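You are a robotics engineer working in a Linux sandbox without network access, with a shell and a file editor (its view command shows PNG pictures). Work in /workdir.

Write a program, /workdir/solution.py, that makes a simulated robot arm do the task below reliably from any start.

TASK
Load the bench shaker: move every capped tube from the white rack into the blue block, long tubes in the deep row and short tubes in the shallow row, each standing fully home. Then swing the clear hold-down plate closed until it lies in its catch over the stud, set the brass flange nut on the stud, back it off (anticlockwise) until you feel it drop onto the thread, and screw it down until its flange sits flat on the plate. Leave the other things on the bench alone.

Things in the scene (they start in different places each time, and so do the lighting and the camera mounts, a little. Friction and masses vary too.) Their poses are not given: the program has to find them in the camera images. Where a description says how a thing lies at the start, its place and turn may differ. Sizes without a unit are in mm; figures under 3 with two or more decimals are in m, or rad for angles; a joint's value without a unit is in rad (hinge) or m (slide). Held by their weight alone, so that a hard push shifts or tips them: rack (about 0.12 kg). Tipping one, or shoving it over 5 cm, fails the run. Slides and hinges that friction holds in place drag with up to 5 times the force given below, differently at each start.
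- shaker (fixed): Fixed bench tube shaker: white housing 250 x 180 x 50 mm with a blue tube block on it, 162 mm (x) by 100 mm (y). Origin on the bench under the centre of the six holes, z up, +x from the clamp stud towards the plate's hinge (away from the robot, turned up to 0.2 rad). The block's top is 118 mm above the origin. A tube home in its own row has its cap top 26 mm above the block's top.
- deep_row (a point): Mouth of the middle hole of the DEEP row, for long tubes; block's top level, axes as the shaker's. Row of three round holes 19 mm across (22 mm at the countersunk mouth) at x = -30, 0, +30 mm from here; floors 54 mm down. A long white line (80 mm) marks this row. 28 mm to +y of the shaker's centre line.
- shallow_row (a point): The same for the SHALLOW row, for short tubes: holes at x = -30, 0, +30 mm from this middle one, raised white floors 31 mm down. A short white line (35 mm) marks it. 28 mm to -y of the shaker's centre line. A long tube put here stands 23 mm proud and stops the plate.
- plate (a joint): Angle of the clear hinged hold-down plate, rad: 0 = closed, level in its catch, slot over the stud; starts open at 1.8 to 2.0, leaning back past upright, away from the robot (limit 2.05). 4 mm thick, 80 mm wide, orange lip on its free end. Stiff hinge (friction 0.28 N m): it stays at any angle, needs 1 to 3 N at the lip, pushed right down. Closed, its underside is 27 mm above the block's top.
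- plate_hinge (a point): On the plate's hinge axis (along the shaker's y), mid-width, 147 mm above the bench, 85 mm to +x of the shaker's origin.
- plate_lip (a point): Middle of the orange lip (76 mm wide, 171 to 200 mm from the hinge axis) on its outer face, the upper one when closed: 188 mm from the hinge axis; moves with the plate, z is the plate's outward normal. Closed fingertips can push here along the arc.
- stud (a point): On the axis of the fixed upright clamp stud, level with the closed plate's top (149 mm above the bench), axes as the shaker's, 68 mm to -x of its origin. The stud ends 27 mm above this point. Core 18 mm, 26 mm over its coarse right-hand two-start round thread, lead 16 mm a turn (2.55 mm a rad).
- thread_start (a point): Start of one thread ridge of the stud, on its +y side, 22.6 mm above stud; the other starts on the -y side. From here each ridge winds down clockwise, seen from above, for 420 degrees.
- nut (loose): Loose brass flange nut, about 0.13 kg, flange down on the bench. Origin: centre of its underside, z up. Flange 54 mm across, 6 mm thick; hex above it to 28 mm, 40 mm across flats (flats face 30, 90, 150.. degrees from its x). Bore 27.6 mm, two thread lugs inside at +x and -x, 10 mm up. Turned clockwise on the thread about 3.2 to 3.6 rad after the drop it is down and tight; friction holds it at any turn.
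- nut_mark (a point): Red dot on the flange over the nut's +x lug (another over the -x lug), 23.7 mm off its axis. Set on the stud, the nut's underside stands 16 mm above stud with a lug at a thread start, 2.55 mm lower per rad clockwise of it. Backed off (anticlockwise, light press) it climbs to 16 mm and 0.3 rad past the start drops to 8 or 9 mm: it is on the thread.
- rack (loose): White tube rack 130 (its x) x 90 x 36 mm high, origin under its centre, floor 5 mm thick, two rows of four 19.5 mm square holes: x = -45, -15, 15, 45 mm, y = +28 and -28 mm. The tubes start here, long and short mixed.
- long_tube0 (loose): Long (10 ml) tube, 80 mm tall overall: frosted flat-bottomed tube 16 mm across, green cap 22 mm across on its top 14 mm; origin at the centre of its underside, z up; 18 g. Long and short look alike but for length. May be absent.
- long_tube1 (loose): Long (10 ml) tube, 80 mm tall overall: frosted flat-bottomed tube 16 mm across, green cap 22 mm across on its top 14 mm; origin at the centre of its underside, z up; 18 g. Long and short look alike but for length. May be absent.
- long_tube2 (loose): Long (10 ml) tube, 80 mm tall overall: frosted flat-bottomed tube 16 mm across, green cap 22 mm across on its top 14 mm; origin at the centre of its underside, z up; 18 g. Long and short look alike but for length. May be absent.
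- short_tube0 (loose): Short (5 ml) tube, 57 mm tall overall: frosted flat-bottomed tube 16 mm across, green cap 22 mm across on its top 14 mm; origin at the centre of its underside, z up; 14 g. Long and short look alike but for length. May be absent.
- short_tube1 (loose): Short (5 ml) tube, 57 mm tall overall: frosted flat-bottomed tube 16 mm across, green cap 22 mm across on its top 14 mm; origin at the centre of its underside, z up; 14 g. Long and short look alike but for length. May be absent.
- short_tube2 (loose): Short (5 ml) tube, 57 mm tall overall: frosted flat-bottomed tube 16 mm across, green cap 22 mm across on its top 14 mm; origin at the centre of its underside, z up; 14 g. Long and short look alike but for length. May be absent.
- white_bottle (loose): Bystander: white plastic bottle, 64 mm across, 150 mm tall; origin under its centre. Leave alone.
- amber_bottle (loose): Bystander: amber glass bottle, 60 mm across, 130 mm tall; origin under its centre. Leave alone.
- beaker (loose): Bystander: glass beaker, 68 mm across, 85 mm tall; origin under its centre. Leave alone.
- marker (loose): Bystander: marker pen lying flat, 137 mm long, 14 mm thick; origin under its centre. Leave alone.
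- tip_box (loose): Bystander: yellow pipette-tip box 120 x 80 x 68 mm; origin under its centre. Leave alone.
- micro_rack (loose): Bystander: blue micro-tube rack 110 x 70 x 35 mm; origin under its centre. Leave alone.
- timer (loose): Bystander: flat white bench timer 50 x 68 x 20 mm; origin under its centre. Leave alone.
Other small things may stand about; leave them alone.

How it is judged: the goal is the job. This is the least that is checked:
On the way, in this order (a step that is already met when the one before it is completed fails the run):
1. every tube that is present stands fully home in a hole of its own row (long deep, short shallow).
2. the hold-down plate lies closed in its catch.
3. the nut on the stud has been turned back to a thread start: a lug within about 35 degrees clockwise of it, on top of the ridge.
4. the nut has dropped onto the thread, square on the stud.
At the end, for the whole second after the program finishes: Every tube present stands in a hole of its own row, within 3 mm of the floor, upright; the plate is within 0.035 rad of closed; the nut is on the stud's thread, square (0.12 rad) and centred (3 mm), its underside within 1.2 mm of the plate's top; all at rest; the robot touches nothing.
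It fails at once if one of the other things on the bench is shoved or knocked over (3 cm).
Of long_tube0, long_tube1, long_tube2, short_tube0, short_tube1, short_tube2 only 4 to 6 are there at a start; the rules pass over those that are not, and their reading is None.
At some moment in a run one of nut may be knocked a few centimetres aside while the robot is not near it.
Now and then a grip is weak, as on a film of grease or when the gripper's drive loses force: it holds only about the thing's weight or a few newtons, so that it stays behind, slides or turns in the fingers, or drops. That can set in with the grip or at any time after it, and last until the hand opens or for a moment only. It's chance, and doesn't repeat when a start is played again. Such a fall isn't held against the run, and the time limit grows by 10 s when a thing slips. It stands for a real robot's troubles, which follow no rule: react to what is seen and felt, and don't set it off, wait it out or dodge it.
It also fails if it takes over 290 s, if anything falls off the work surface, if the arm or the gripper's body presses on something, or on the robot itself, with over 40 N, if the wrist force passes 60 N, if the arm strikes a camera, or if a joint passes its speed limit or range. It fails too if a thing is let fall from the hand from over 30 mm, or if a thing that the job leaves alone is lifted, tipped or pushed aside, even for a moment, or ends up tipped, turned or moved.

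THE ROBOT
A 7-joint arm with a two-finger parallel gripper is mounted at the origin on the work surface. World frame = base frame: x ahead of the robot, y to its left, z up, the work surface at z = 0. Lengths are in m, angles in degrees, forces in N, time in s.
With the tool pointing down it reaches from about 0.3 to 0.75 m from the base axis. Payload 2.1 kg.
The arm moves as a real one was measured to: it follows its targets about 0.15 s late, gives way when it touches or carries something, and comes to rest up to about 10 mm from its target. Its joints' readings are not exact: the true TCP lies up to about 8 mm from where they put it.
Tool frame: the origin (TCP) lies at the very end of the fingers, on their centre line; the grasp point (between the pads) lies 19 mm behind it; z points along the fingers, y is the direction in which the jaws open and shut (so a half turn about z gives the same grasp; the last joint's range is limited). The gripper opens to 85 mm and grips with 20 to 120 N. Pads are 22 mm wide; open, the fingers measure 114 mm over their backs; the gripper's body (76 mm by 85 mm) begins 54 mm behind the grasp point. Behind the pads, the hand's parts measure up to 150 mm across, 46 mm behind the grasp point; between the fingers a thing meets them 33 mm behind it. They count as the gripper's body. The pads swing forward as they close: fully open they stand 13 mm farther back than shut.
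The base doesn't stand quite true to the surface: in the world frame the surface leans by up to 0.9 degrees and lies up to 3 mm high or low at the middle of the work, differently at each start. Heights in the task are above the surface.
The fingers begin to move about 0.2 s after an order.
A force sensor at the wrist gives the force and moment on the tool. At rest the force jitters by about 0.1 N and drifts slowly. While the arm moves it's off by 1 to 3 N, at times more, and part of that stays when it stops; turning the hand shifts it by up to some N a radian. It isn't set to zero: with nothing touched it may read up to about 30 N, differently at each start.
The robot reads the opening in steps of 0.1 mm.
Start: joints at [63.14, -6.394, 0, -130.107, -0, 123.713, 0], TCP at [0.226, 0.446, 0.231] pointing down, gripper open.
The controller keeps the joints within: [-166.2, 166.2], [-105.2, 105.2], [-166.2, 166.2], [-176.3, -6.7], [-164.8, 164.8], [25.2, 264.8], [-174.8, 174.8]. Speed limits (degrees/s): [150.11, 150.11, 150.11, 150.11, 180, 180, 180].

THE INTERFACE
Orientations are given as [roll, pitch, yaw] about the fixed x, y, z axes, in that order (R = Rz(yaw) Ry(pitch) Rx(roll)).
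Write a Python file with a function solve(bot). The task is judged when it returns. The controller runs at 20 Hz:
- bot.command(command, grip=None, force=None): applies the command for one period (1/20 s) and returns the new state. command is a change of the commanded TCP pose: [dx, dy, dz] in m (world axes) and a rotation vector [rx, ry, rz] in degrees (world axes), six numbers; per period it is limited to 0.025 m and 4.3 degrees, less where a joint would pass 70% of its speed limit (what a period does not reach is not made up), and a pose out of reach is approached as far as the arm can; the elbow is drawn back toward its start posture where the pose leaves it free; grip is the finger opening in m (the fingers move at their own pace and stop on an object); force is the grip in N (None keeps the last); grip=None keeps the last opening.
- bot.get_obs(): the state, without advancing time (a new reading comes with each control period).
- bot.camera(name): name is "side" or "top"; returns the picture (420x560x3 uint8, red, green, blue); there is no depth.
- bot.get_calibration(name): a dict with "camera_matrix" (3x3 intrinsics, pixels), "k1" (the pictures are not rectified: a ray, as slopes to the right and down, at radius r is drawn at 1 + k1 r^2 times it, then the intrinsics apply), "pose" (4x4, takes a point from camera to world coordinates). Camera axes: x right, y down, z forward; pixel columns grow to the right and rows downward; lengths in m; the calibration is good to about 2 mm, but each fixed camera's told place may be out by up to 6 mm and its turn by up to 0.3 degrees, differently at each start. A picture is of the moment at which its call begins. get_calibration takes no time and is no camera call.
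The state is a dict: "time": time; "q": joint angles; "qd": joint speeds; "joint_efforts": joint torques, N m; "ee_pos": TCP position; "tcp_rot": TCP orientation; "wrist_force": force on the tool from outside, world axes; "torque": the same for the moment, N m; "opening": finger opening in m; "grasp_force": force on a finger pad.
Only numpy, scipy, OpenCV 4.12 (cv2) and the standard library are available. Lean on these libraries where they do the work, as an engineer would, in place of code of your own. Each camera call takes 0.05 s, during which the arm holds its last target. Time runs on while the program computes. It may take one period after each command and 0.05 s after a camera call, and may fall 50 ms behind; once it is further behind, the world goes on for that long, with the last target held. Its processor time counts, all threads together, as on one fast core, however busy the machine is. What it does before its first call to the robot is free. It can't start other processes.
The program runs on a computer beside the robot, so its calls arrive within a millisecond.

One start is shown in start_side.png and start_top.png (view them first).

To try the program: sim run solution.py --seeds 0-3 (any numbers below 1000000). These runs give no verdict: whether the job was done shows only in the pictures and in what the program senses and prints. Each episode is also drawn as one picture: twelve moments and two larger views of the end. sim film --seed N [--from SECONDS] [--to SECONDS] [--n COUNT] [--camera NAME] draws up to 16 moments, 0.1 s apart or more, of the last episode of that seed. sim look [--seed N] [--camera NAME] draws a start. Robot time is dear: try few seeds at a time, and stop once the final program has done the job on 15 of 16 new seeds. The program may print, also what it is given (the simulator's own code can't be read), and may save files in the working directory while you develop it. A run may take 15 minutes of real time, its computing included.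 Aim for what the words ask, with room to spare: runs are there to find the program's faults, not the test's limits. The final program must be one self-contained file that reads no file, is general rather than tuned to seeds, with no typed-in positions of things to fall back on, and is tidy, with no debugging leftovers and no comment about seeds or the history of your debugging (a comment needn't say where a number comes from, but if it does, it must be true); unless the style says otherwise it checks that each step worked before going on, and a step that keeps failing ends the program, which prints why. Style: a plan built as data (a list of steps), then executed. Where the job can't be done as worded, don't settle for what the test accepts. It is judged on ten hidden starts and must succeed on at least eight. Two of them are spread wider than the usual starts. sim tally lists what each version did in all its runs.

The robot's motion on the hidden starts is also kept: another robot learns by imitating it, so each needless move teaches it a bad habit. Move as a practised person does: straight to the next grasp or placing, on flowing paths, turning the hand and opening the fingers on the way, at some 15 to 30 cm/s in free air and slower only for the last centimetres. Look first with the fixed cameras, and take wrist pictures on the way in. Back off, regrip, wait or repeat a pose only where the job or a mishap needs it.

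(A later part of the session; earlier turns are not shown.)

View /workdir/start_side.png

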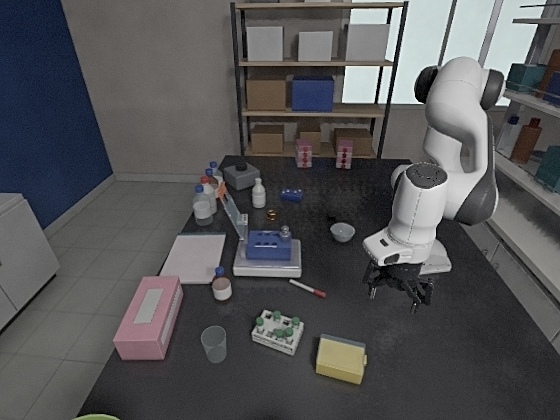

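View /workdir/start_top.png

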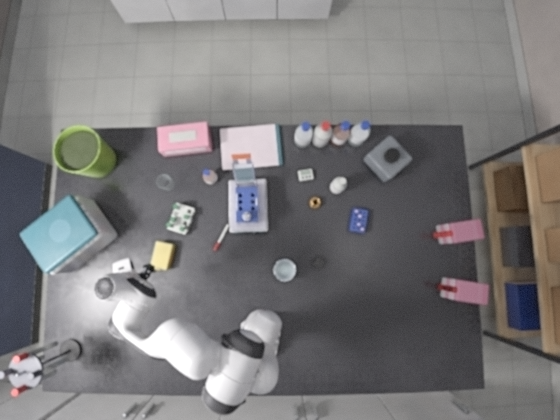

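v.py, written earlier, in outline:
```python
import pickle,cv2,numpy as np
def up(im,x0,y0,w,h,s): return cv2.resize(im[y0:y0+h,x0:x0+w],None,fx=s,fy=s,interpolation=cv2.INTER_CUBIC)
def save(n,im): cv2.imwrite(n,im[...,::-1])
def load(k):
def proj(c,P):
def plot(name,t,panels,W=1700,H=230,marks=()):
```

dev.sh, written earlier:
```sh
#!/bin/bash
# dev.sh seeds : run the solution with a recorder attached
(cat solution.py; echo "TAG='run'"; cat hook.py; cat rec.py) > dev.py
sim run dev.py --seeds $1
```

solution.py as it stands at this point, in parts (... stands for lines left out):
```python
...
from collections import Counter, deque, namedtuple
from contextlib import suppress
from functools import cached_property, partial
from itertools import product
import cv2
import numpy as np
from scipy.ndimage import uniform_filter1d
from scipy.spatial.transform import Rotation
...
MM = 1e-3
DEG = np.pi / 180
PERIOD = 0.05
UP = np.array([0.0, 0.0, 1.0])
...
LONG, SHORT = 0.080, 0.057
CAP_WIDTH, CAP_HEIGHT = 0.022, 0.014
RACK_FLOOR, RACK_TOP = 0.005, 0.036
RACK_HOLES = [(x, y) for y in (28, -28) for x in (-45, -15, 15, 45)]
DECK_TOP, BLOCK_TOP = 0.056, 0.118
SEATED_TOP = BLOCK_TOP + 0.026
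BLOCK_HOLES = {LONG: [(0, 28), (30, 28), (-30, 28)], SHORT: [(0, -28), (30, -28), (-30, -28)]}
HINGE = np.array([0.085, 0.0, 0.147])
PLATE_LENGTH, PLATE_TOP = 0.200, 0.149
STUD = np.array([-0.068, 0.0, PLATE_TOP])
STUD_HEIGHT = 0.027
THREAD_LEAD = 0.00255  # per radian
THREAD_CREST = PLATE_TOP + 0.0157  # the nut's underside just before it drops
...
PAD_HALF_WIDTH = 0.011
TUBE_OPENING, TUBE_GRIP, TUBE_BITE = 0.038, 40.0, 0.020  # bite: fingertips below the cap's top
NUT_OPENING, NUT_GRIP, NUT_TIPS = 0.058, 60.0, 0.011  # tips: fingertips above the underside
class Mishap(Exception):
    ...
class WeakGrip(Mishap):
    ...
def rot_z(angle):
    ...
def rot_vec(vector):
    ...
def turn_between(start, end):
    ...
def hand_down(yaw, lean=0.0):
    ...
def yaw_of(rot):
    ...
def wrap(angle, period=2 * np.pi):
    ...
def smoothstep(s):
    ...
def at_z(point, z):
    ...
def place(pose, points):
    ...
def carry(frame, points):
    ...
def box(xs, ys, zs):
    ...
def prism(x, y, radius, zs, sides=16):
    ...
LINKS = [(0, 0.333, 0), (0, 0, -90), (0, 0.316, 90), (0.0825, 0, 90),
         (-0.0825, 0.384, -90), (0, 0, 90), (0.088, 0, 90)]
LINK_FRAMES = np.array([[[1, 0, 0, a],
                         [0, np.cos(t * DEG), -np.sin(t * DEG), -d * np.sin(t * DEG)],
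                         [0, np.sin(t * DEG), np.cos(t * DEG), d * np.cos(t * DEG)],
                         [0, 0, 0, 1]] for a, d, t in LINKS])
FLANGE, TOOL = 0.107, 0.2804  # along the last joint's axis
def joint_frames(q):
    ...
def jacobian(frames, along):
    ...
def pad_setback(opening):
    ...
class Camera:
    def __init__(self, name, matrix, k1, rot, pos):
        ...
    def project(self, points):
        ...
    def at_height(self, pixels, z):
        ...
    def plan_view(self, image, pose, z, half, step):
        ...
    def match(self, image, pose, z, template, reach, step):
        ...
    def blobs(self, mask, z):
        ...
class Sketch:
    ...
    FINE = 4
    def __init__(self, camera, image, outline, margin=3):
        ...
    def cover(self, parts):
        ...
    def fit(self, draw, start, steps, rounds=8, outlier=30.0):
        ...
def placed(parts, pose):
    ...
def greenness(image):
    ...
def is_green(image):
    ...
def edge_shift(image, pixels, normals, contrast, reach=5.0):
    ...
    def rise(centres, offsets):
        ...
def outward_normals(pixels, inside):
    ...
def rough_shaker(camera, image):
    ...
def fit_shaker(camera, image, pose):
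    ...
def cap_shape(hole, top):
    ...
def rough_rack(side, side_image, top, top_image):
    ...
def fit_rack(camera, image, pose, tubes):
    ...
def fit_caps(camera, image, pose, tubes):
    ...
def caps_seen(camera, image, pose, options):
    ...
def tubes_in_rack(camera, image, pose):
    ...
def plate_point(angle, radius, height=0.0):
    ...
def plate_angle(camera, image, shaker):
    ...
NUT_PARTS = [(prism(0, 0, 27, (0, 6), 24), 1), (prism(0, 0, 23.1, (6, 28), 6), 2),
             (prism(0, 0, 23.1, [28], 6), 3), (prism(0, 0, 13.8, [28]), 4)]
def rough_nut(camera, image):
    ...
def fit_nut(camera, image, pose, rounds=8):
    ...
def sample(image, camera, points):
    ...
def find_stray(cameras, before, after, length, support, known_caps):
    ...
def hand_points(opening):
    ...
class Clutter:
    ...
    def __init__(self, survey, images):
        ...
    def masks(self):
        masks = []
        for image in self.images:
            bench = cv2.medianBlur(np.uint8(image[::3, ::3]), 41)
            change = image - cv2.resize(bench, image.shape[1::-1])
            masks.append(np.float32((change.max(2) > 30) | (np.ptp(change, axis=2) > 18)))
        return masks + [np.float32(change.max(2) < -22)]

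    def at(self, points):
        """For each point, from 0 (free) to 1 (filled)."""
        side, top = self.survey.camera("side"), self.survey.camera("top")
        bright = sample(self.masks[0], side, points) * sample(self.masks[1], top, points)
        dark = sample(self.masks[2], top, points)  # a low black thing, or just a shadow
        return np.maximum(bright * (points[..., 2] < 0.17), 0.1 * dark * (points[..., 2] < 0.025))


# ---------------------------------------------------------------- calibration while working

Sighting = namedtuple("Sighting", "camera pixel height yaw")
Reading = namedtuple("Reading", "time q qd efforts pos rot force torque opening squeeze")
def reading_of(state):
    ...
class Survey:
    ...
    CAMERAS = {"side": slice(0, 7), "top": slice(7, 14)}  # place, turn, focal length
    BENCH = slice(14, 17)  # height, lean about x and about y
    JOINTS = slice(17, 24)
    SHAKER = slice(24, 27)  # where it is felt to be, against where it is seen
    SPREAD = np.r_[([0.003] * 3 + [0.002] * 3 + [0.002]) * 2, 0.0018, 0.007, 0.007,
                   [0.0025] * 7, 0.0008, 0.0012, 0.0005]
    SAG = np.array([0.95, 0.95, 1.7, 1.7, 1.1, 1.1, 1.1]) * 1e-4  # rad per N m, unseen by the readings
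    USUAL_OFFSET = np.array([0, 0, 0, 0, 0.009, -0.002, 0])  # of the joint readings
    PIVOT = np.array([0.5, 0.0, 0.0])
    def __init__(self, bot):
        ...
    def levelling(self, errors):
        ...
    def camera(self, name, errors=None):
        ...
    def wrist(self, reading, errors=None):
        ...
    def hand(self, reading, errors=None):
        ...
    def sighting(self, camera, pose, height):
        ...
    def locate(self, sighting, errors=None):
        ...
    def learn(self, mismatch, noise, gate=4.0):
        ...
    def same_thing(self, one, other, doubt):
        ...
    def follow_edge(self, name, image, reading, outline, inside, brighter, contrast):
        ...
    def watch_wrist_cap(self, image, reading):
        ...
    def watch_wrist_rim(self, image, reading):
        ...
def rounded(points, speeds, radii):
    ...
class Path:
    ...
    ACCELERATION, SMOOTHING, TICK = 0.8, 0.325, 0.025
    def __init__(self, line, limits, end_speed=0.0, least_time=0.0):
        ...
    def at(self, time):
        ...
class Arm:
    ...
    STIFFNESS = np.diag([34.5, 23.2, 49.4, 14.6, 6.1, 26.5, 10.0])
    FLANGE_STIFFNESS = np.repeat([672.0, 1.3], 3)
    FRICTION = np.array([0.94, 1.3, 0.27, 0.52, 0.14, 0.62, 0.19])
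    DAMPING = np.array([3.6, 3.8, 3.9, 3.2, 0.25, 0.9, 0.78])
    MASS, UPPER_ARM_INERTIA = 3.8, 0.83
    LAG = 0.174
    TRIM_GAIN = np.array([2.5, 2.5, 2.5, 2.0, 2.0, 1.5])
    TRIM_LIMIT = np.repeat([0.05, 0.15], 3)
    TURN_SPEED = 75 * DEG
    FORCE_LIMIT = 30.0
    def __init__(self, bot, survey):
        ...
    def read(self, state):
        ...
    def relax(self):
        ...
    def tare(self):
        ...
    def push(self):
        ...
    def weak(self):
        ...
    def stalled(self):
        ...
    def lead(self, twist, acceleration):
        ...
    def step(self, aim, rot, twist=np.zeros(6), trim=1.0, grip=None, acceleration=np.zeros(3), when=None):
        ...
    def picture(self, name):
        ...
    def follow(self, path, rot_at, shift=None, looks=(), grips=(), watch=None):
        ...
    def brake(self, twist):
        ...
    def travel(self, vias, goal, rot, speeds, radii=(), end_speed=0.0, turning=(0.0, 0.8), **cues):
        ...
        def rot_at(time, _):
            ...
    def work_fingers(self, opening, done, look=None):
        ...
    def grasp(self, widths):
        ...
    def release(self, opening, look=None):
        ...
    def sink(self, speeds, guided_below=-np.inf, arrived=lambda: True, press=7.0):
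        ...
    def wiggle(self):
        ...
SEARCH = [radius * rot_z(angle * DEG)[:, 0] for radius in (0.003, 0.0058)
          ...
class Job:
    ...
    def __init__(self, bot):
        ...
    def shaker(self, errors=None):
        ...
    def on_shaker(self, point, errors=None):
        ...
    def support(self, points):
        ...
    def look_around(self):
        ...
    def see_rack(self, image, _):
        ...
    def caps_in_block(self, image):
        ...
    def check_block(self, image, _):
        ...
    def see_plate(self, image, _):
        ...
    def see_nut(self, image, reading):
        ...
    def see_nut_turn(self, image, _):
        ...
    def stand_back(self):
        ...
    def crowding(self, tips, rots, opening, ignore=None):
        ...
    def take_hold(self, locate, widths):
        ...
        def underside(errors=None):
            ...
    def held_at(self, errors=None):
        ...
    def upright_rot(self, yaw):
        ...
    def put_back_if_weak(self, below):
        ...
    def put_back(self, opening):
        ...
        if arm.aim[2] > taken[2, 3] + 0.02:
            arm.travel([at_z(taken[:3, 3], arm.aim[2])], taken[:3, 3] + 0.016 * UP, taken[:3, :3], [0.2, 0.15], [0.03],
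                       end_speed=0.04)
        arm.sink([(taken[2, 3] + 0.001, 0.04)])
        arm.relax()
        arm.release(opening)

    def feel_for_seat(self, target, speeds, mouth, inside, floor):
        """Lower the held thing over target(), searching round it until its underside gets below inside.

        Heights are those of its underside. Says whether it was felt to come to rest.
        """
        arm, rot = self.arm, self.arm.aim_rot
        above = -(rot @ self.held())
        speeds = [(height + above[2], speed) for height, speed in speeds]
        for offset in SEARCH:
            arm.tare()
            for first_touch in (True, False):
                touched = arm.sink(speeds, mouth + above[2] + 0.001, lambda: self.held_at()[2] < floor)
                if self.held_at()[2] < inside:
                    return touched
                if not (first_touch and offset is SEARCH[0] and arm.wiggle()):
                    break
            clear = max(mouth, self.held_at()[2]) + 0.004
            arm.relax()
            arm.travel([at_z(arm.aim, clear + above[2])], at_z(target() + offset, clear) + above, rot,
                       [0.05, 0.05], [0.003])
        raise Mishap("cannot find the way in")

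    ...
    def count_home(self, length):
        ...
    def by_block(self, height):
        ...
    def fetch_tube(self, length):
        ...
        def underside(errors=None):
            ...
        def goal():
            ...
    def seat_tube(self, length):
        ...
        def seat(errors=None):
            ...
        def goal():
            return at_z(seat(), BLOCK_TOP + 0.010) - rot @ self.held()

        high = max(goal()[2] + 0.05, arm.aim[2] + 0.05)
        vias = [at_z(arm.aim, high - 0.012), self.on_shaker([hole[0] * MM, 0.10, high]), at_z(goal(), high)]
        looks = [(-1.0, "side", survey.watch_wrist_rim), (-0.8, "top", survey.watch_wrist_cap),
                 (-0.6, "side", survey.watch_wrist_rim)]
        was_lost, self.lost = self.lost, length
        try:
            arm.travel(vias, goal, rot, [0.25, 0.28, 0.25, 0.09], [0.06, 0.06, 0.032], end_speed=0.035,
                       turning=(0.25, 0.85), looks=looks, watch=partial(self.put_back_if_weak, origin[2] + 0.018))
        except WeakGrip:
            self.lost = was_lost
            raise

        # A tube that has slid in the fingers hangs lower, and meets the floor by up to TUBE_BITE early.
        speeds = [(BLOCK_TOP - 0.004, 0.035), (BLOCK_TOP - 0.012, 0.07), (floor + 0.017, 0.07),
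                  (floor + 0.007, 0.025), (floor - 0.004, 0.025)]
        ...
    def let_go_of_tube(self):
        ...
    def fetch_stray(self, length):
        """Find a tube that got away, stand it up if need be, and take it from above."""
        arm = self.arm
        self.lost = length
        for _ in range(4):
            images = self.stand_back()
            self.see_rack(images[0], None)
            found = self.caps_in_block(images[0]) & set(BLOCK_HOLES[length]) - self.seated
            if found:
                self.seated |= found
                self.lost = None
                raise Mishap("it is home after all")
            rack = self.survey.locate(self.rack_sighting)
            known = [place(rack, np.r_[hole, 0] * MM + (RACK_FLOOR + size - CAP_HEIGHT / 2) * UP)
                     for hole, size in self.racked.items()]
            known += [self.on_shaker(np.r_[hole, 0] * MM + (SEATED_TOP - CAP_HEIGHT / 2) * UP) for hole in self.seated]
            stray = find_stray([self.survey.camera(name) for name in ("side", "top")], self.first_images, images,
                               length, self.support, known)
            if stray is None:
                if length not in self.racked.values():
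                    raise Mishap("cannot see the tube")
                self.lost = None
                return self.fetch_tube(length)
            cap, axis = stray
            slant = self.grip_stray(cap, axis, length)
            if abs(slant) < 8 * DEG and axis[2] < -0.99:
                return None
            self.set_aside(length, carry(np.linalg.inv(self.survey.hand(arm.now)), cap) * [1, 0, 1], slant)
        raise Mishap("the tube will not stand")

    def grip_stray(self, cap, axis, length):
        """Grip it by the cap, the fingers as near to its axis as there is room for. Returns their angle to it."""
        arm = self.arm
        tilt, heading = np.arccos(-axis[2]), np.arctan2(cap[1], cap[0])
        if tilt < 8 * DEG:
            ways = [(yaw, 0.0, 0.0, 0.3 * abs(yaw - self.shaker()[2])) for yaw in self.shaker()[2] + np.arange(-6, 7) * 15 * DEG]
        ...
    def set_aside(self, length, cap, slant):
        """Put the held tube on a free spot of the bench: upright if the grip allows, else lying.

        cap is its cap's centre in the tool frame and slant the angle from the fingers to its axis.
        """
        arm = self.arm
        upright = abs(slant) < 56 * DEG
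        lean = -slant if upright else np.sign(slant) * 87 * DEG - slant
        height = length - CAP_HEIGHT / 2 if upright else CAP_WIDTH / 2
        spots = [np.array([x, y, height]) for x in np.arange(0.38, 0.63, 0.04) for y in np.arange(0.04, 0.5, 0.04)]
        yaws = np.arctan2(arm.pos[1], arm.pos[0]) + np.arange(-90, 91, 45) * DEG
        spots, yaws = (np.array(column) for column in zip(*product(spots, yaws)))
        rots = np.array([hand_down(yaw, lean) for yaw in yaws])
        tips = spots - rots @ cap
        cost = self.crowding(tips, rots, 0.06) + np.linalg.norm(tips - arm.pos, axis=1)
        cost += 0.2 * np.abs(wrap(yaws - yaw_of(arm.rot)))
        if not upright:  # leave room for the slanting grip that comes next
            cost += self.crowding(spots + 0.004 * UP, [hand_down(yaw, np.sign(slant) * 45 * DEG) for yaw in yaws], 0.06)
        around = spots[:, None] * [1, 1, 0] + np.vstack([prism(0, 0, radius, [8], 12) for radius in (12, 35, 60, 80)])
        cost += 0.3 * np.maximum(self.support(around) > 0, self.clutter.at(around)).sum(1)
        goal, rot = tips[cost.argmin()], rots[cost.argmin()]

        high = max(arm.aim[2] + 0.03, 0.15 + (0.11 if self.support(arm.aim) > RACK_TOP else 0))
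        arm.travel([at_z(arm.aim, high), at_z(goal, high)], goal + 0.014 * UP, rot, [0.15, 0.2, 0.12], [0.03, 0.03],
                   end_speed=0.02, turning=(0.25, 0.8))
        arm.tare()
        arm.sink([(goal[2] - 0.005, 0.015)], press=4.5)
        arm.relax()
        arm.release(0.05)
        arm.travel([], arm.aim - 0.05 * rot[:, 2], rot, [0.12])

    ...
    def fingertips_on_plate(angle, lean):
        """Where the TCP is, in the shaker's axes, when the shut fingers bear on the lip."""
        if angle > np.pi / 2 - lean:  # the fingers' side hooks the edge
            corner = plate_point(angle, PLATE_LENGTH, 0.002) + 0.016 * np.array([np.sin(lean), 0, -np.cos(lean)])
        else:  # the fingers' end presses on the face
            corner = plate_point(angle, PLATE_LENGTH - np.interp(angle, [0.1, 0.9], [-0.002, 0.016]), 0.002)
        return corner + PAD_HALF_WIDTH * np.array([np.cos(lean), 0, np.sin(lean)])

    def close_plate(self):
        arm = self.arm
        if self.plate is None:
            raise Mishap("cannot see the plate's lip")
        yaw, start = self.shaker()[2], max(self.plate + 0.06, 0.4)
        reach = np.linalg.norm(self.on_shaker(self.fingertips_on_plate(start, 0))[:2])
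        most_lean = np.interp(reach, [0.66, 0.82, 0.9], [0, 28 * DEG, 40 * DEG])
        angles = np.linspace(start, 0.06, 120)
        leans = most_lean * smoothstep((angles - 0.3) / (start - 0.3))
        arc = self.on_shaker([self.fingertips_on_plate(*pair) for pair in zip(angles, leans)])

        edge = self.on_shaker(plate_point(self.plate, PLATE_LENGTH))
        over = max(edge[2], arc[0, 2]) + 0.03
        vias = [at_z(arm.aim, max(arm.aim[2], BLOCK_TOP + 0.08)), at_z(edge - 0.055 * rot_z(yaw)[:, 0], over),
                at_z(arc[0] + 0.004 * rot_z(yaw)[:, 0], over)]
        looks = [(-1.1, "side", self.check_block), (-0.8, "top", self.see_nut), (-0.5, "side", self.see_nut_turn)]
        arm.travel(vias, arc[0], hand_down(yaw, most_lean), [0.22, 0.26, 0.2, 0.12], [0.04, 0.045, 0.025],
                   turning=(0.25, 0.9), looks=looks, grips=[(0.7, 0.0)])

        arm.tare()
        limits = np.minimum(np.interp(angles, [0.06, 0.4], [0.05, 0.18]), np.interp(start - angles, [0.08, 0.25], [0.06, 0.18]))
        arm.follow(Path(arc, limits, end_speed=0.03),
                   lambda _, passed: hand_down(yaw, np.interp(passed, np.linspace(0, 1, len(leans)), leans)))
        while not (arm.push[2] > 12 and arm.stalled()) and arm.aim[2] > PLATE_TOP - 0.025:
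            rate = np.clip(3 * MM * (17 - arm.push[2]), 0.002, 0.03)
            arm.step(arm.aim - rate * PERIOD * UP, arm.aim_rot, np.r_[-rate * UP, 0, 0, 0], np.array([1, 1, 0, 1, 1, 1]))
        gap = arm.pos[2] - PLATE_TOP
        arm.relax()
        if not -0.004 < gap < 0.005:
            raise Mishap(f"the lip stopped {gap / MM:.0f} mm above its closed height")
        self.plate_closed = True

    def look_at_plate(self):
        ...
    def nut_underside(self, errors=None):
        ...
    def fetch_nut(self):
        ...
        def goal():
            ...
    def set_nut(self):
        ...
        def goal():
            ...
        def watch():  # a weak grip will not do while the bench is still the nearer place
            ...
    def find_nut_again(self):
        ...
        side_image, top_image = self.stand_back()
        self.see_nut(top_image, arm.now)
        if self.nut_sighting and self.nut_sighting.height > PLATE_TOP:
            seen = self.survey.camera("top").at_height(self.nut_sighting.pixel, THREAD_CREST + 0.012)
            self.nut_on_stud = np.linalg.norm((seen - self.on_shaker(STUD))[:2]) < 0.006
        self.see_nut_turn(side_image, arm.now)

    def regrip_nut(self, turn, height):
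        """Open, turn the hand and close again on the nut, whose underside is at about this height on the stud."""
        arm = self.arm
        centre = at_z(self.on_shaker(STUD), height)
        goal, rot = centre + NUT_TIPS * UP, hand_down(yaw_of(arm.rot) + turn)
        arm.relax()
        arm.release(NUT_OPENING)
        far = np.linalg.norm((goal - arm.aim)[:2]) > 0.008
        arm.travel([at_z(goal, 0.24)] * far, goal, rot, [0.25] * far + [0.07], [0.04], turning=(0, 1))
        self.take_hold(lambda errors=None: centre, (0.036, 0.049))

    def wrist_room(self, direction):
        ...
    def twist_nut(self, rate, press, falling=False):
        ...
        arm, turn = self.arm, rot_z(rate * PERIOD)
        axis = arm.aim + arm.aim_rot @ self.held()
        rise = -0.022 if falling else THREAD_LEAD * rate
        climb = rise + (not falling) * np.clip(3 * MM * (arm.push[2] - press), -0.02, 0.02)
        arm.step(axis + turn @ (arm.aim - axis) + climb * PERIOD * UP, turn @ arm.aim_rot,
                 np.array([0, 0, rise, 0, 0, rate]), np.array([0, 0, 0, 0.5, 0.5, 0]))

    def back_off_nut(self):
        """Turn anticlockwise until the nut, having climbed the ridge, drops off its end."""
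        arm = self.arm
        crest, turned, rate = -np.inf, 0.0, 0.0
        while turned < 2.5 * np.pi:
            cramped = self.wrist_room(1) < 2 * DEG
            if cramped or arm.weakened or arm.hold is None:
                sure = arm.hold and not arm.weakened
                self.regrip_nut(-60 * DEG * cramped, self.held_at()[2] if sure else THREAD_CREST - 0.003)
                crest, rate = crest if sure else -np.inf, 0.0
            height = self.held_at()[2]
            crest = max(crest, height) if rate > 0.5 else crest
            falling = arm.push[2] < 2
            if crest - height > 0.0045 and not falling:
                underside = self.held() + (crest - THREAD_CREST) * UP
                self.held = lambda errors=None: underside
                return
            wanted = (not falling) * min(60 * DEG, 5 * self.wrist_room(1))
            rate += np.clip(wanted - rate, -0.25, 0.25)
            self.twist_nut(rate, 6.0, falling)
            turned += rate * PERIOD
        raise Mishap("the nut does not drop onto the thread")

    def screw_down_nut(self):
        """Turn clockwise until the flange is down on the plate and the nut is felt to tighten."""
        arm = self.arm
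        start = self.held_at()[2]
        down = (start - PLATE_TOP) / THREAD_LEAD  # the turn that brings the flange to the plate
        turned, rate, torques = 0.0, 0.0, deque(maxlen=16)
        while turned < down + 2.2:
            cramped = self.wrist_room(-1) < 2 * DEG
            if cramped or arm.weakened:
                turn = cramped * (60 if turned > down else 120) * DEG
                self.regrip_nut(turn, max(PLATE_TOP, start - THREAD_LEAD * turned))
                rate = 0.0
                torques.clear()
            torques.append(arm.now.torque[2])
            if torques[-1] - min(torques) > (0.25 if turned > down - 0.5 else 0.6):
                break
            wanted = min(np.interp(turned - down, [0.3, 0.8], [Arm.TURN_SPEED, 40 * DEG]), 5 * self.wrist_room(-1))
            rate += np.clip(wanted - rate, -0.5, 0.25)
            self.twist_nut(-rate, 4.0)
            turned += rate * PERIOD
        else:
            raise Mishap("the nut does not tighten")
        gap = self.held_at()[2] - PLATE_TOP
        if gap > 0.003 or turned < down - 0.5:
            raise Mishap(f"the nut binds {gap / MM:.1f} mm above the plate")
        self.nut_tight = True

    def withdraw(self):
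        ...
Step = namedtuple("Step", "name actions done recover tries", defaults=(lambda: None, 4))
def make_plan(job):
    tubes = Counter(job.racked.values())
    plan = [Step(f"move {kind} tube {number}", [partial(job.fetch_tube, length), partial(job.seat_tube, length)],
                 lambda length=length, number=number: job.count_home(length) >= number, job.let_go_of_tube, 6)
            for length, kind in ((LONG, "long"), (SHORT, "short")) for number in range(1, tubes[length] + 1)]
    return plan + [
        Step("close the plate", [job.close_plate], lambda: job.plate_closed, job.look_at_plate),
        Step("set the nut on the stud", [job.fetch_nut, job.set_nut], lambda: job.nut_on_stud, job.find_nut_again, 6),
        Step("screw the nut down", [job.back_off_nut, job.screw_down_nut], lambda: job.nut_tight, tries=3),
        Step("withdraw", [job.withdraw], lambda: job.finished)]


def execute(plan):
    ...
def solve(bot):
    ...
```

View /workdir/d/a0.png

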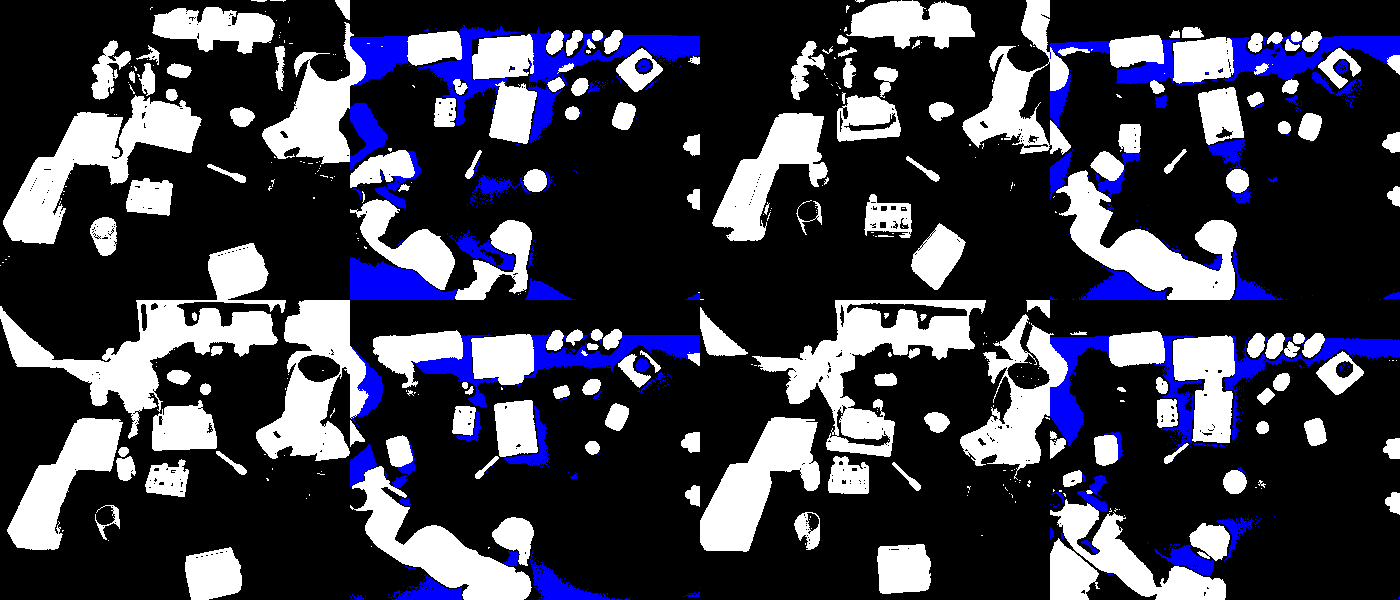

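```bash
cd /workdir; python3 - <<'E'
s=open('solution.py').read()
s=s.replace("change.max(2) < -22","change.max(2) < -15")
s=s.replace('''        return np.maximum(bright * (points[..., 2] < 0.17), 0.1 * dark * (points[..., 2] < 0.025))
''','''        return np.maximum(bright * (points[..., 2] < 0.17), 0.1 * dark * (points[..., 2] < 0.025))

    def hides(self, points):
        """Whether the side camera sees a thing instead of each point of the bench; glass shows only from there."""
        return sample(self.masks[0], self.survey.camera("side"), points)
''')
s=s.replace("self.clutter.at(around)).sum(1)","self.clutter.hides(around)).sum(1)")
open('solution.py','w').write(s)
E
cat > summ.py <<'E'
from v import *
import sys,glob,os
fs=sorted(glob.glob('d/run*.pkl'),key=os.path.getmtime)[-int(sys.argv[1]):]
for f in fs:
    D=pickle.load(open(f,'rb')); N=D['N']; L=D['L']; print(f,round(L[-1]['time'],1))
    sq=np.array([l['grasp_force'] for l in L]); t=np.array([l['time'] for l in L])
    for n in N:
        if n[0] in('take_hold',):
            s=[]
            for l in L:
                if l['time']>n[2]:
                    if l['grip']: break
                    s.append(l)
            w=[l for l in s if l['grasp_force']<.7*s[0]['grasp_force']] if s else []
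            print('\n  %.1f hold'%n[2],n[4][0],n[4][1][0],n[4][2],('WEAK +%.2f for %.2f sq %.1f'%(w[0]['time']-n[2],len(w)*.05,np.median([l['grasp_force'] for l in w])) if w else ''),end=' | ')
        elif n[0]=='sink': print('s',n[4][1][2],end=' ')
        elif n[0] in ('feel_for_seat','close_plate','back_off_nut','screw_down_nut','wiggle','MISHAP','regrip_nut','put_back','set_aside','grip_stray','fetch_nut'): print(n[0],n[4],end=' ')
    print()
E
./dev.sh 1-4 | grep -v -E "drawn|printed|saved"; python3 summ.py 4
```

```text
seed 1: ran (40.22 s, 0.17 s of it while the program computed)
  peaks (forces smoothed over 0.04 s; joint_speed as a share of its limit): {'wrist_N': 6.84, 'joint_speed': 0.43}
      t=10.70 move long tube 2: the grip is weak
      t=35.10 close the plate: a tube is not seen to be home
      stray None
      t=37.60 move long tube 1: cannot see the tube
      stray None
      t=37.90 move long tube 1: cannot see the tube
      stray None
      t=38.20 move long tube 1: cannot see the tube
      stray None
      t=38.50 move long tube 1: cannot see the tube
      stray None
      t=38.80 move long tube 1: cannot see the tube
    Giving up: could not move long tube 1 in 6 tries.
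seed 2: ran (40.76 s, 0.71 s of it while the program computed)
  peaks (forces smoothed over 0.04 s; joint_speed as a share of its limit): {'wrist_N': 4.89, 'joint_speed': 0.41}
      t=9.88 move long tube 2: the grip is weak
      t=35.48 close the plate: a tube is not seen to be home
      stray ([272.9, 521.5, 11.0], [-0.74, 0.67, -0.05])
      t=38.10 move long tube 2: no room to grip the tube
      stray ([272.7, 518.7, 18.0], [-0.7, 0.7, -0.16])
      t=38.54 move long tube 2: no room to grip the tube
      stray ([273.5, 518.4, 18.0], [-0.73, 0.66, -0.16])
      t=38.98 move long tube 2: no room to grip the tube
      stray ([273.0, 519.9, 11.0], [-0.78, 0.63, -0.05])
      t=39.40 move long tube 2: no room to grip the tube
    Giving up: could not move long tube 2 in 6 tries.
seed 3: ran (58.22 s, 0.17 s of it while the program computed)
  peaks (forces smoothed over 0.04 s; joint_speed as a share of its limit): {'wrist_N': 5.33, 'joint_speed': 0.39}
      t=2.56 move long tube 1: the grip is weak
      t=20.91 move long tube 3: the grip is weak
      t=53.56 close the plate: a tube is not seen to be home
      stray None
      t=55.91 move long tube 1: cannot see the tube
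      stray None
      t=56.21 move long tube 1: cannot see the tube
      stray None
      t=56.51 move long tube 1: cannot see the tube
      stray None
      t=56.81 move long tube 1: cannot see the tube
    Giving up: could not move long tube 1 in 6 tries.
seed 4: ran (42.74 s, 0.19 s of it while the program computed)
  peaks (forces smoothed over 0.04 s; joint_speed as a share of its limit): {'wrist_N': 5.72, 'joint_speed': 0.43}
      t=37.50 close the plate: a tube is not seen to be home
      stray None
      t=40.10 move long tube 1: cannot see the tube
      stray None
      t=40.40 move long tube 1: cannot see the tube
      stray None
      t=40.75 move long tube 1: cannot see the tube
      stray None
      t=41.05 move long tube 1: cannot see the tube
      stray None
      t=41.35 move long tube 1: cannot see the tube
    Giving up: could not move long tube 1 in 6 tries.
4 run
d/run1.pkl 38.7

  2.5 hold 19.7 0.1 1.2 WEAK +1.15 for 0.15 sq 2.1 | s 6.1 feel_for_seat (True, [0.6, 26.6, 71.6]) 
  10.4 hold 19.7 -0.2 0.9 WEAK +0.20 for 0.55 sq 1.1 | MISHAP ('the grip is weak',) s 0.1 put_back None 
  12.3 hold 19.7 -2.2 0.7  | s 4.7 feel_for_seat (True, [29.8, 26.2, 64.8]) 
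  20.4 hold 19.7 -0.2 0.4  | s 6.3 feel_for_seat (True, [-0.2, -29.4, 87.7]) 
  28.8 hold 19.8 -0.0 0.4  | s 6.8 feel_for_seat (True, [29.9, -29.2, 86.2]) MISHAP ('a tube is not seen to be home',) MISHAP ('cannot see the tube',) MISHAP ('cannot see the tube',) MISHAP ('cannot see the tube',) MISHAP ('cannot see the tube',) MISHAP ('cannot see the tube',) 
d/run4.pkl 41.2

  3.0 hold 19.8 -0.5 -0.2  | s 4.0 feel_for_seat (True, [1.4, 28.0, 65.2]) 
  9.8 hold 19.8 -1.0 0.6  | s 3.7 feel_for_seat (True, [31.6, 26.1, 63.6]) 
  17.1 hold 19.8 0.3 0.7  | s 6.1 feel_for_seat (True, [0.5, -28.5, 86.7]) 
  24.4 hold 19.8 -0.6 0.2  | s 3.8 feel_for_seat (True, [30.5, -28.8, 87.3]) 
  31.9 hold 19.8 0.1 0.6  | s 4.1 feel_for_seat (True, [-29.5, -28.7, 87.2]) MISHAP ('a tube is not seen to be home',) MISHAP ('cannot see the tube',) MISHAP ('cannot see the tube',) MISHAP ('cannot see the tube',) MISHAP ('cannot see the tube',) MISHAP ('cannot see the tube',) 
d/run2.pkl 39.2

  3.1 hold 19.8 -0.1 0.3  | s 4.6 feel_for_seat (True, [1.7, 26.2, 64.0]) 
  9.6 hold 19.8 -1.4 -0.7 WEAK +0.25 for 0.50 sq 18.8 | MISHAP ('the grip is weak',) s 2.0 put_back None 
  11.5 hold 19.8 -0.9 3.0  | s 8.8 feel_for_seat (True, [30.6, 27.2, 63.9]) 
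  17.8 hold 19.8 1.1 0.3  | s 4.7 feel_for_seat (True, [-28.9, 27.2, 64.0]) 
  24.0 hold 19.8 0.9 0.4  | s 5.3 feel_for_seat (True, [0.8, -29.8, 86.8]) 
  30.3 hold 19.8 0.5 0.4  | s 4.7 feel_for_seat (True, [30.8, -29.8, 86.8]) MISHAP ('a tube is not seen to be home',) MISHAP ('no room to grip the tube',) MISHAP ('no room to grip the tube',) MISHAP ('no room to grip the tube',) MISHAP ('no room to grip the tube',) 
d/run3.pkl 56.7

  2.2 hold 19.7 0.3 0.9 WEAK +0.30 for 1.05 sq 12.1 | MISHAP ('the grip is weak',) s 0.1 put_back None 
  4.7 hold 19.7 -0.7 0.1  | s 5.2 feel_for_seat (True, [0.6, 27.8, 66.0]) 
  12.6 hold 19.8 0.3 1.0  | s 4.8 feel_for_seat (True, [31.3, 26.5, 64.0]) 
  20.5 hold 19.8 -0.1 1.3 WEAK +0.40 for 0.15 sq 1.8 | MISHAP ('the grip is weak',) s 12.6 put_back None 
  23.3 hold 19.7 0.5 -0.9  | s 4.4 feel_for_seat (True, [-29.1, 27.2, 63.5]) 
  31.2 hold 19.8 0.1 0.1  | s 3.2 feel_for_seat (True, [0.5, -28.3, 86.4]) 
  39.4 hold 19.8 0.1 0.4  | s 4.5 feel_for_seat (True, [30.4, -29.0, 87.6]) 
  47.6 hold 19.8 -0.1 0.9  | s 4.8 feel_for_seat (True, [-29.6, -28.4, 87.1]) MISHAP ('a tube is not seen to be home',) MISHAP ('cannot see the tube',) MISHAP ('cannot see the tube',) MISHAP ('cannot see the tube',) MISHAP ('cannot see the tube',)
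```

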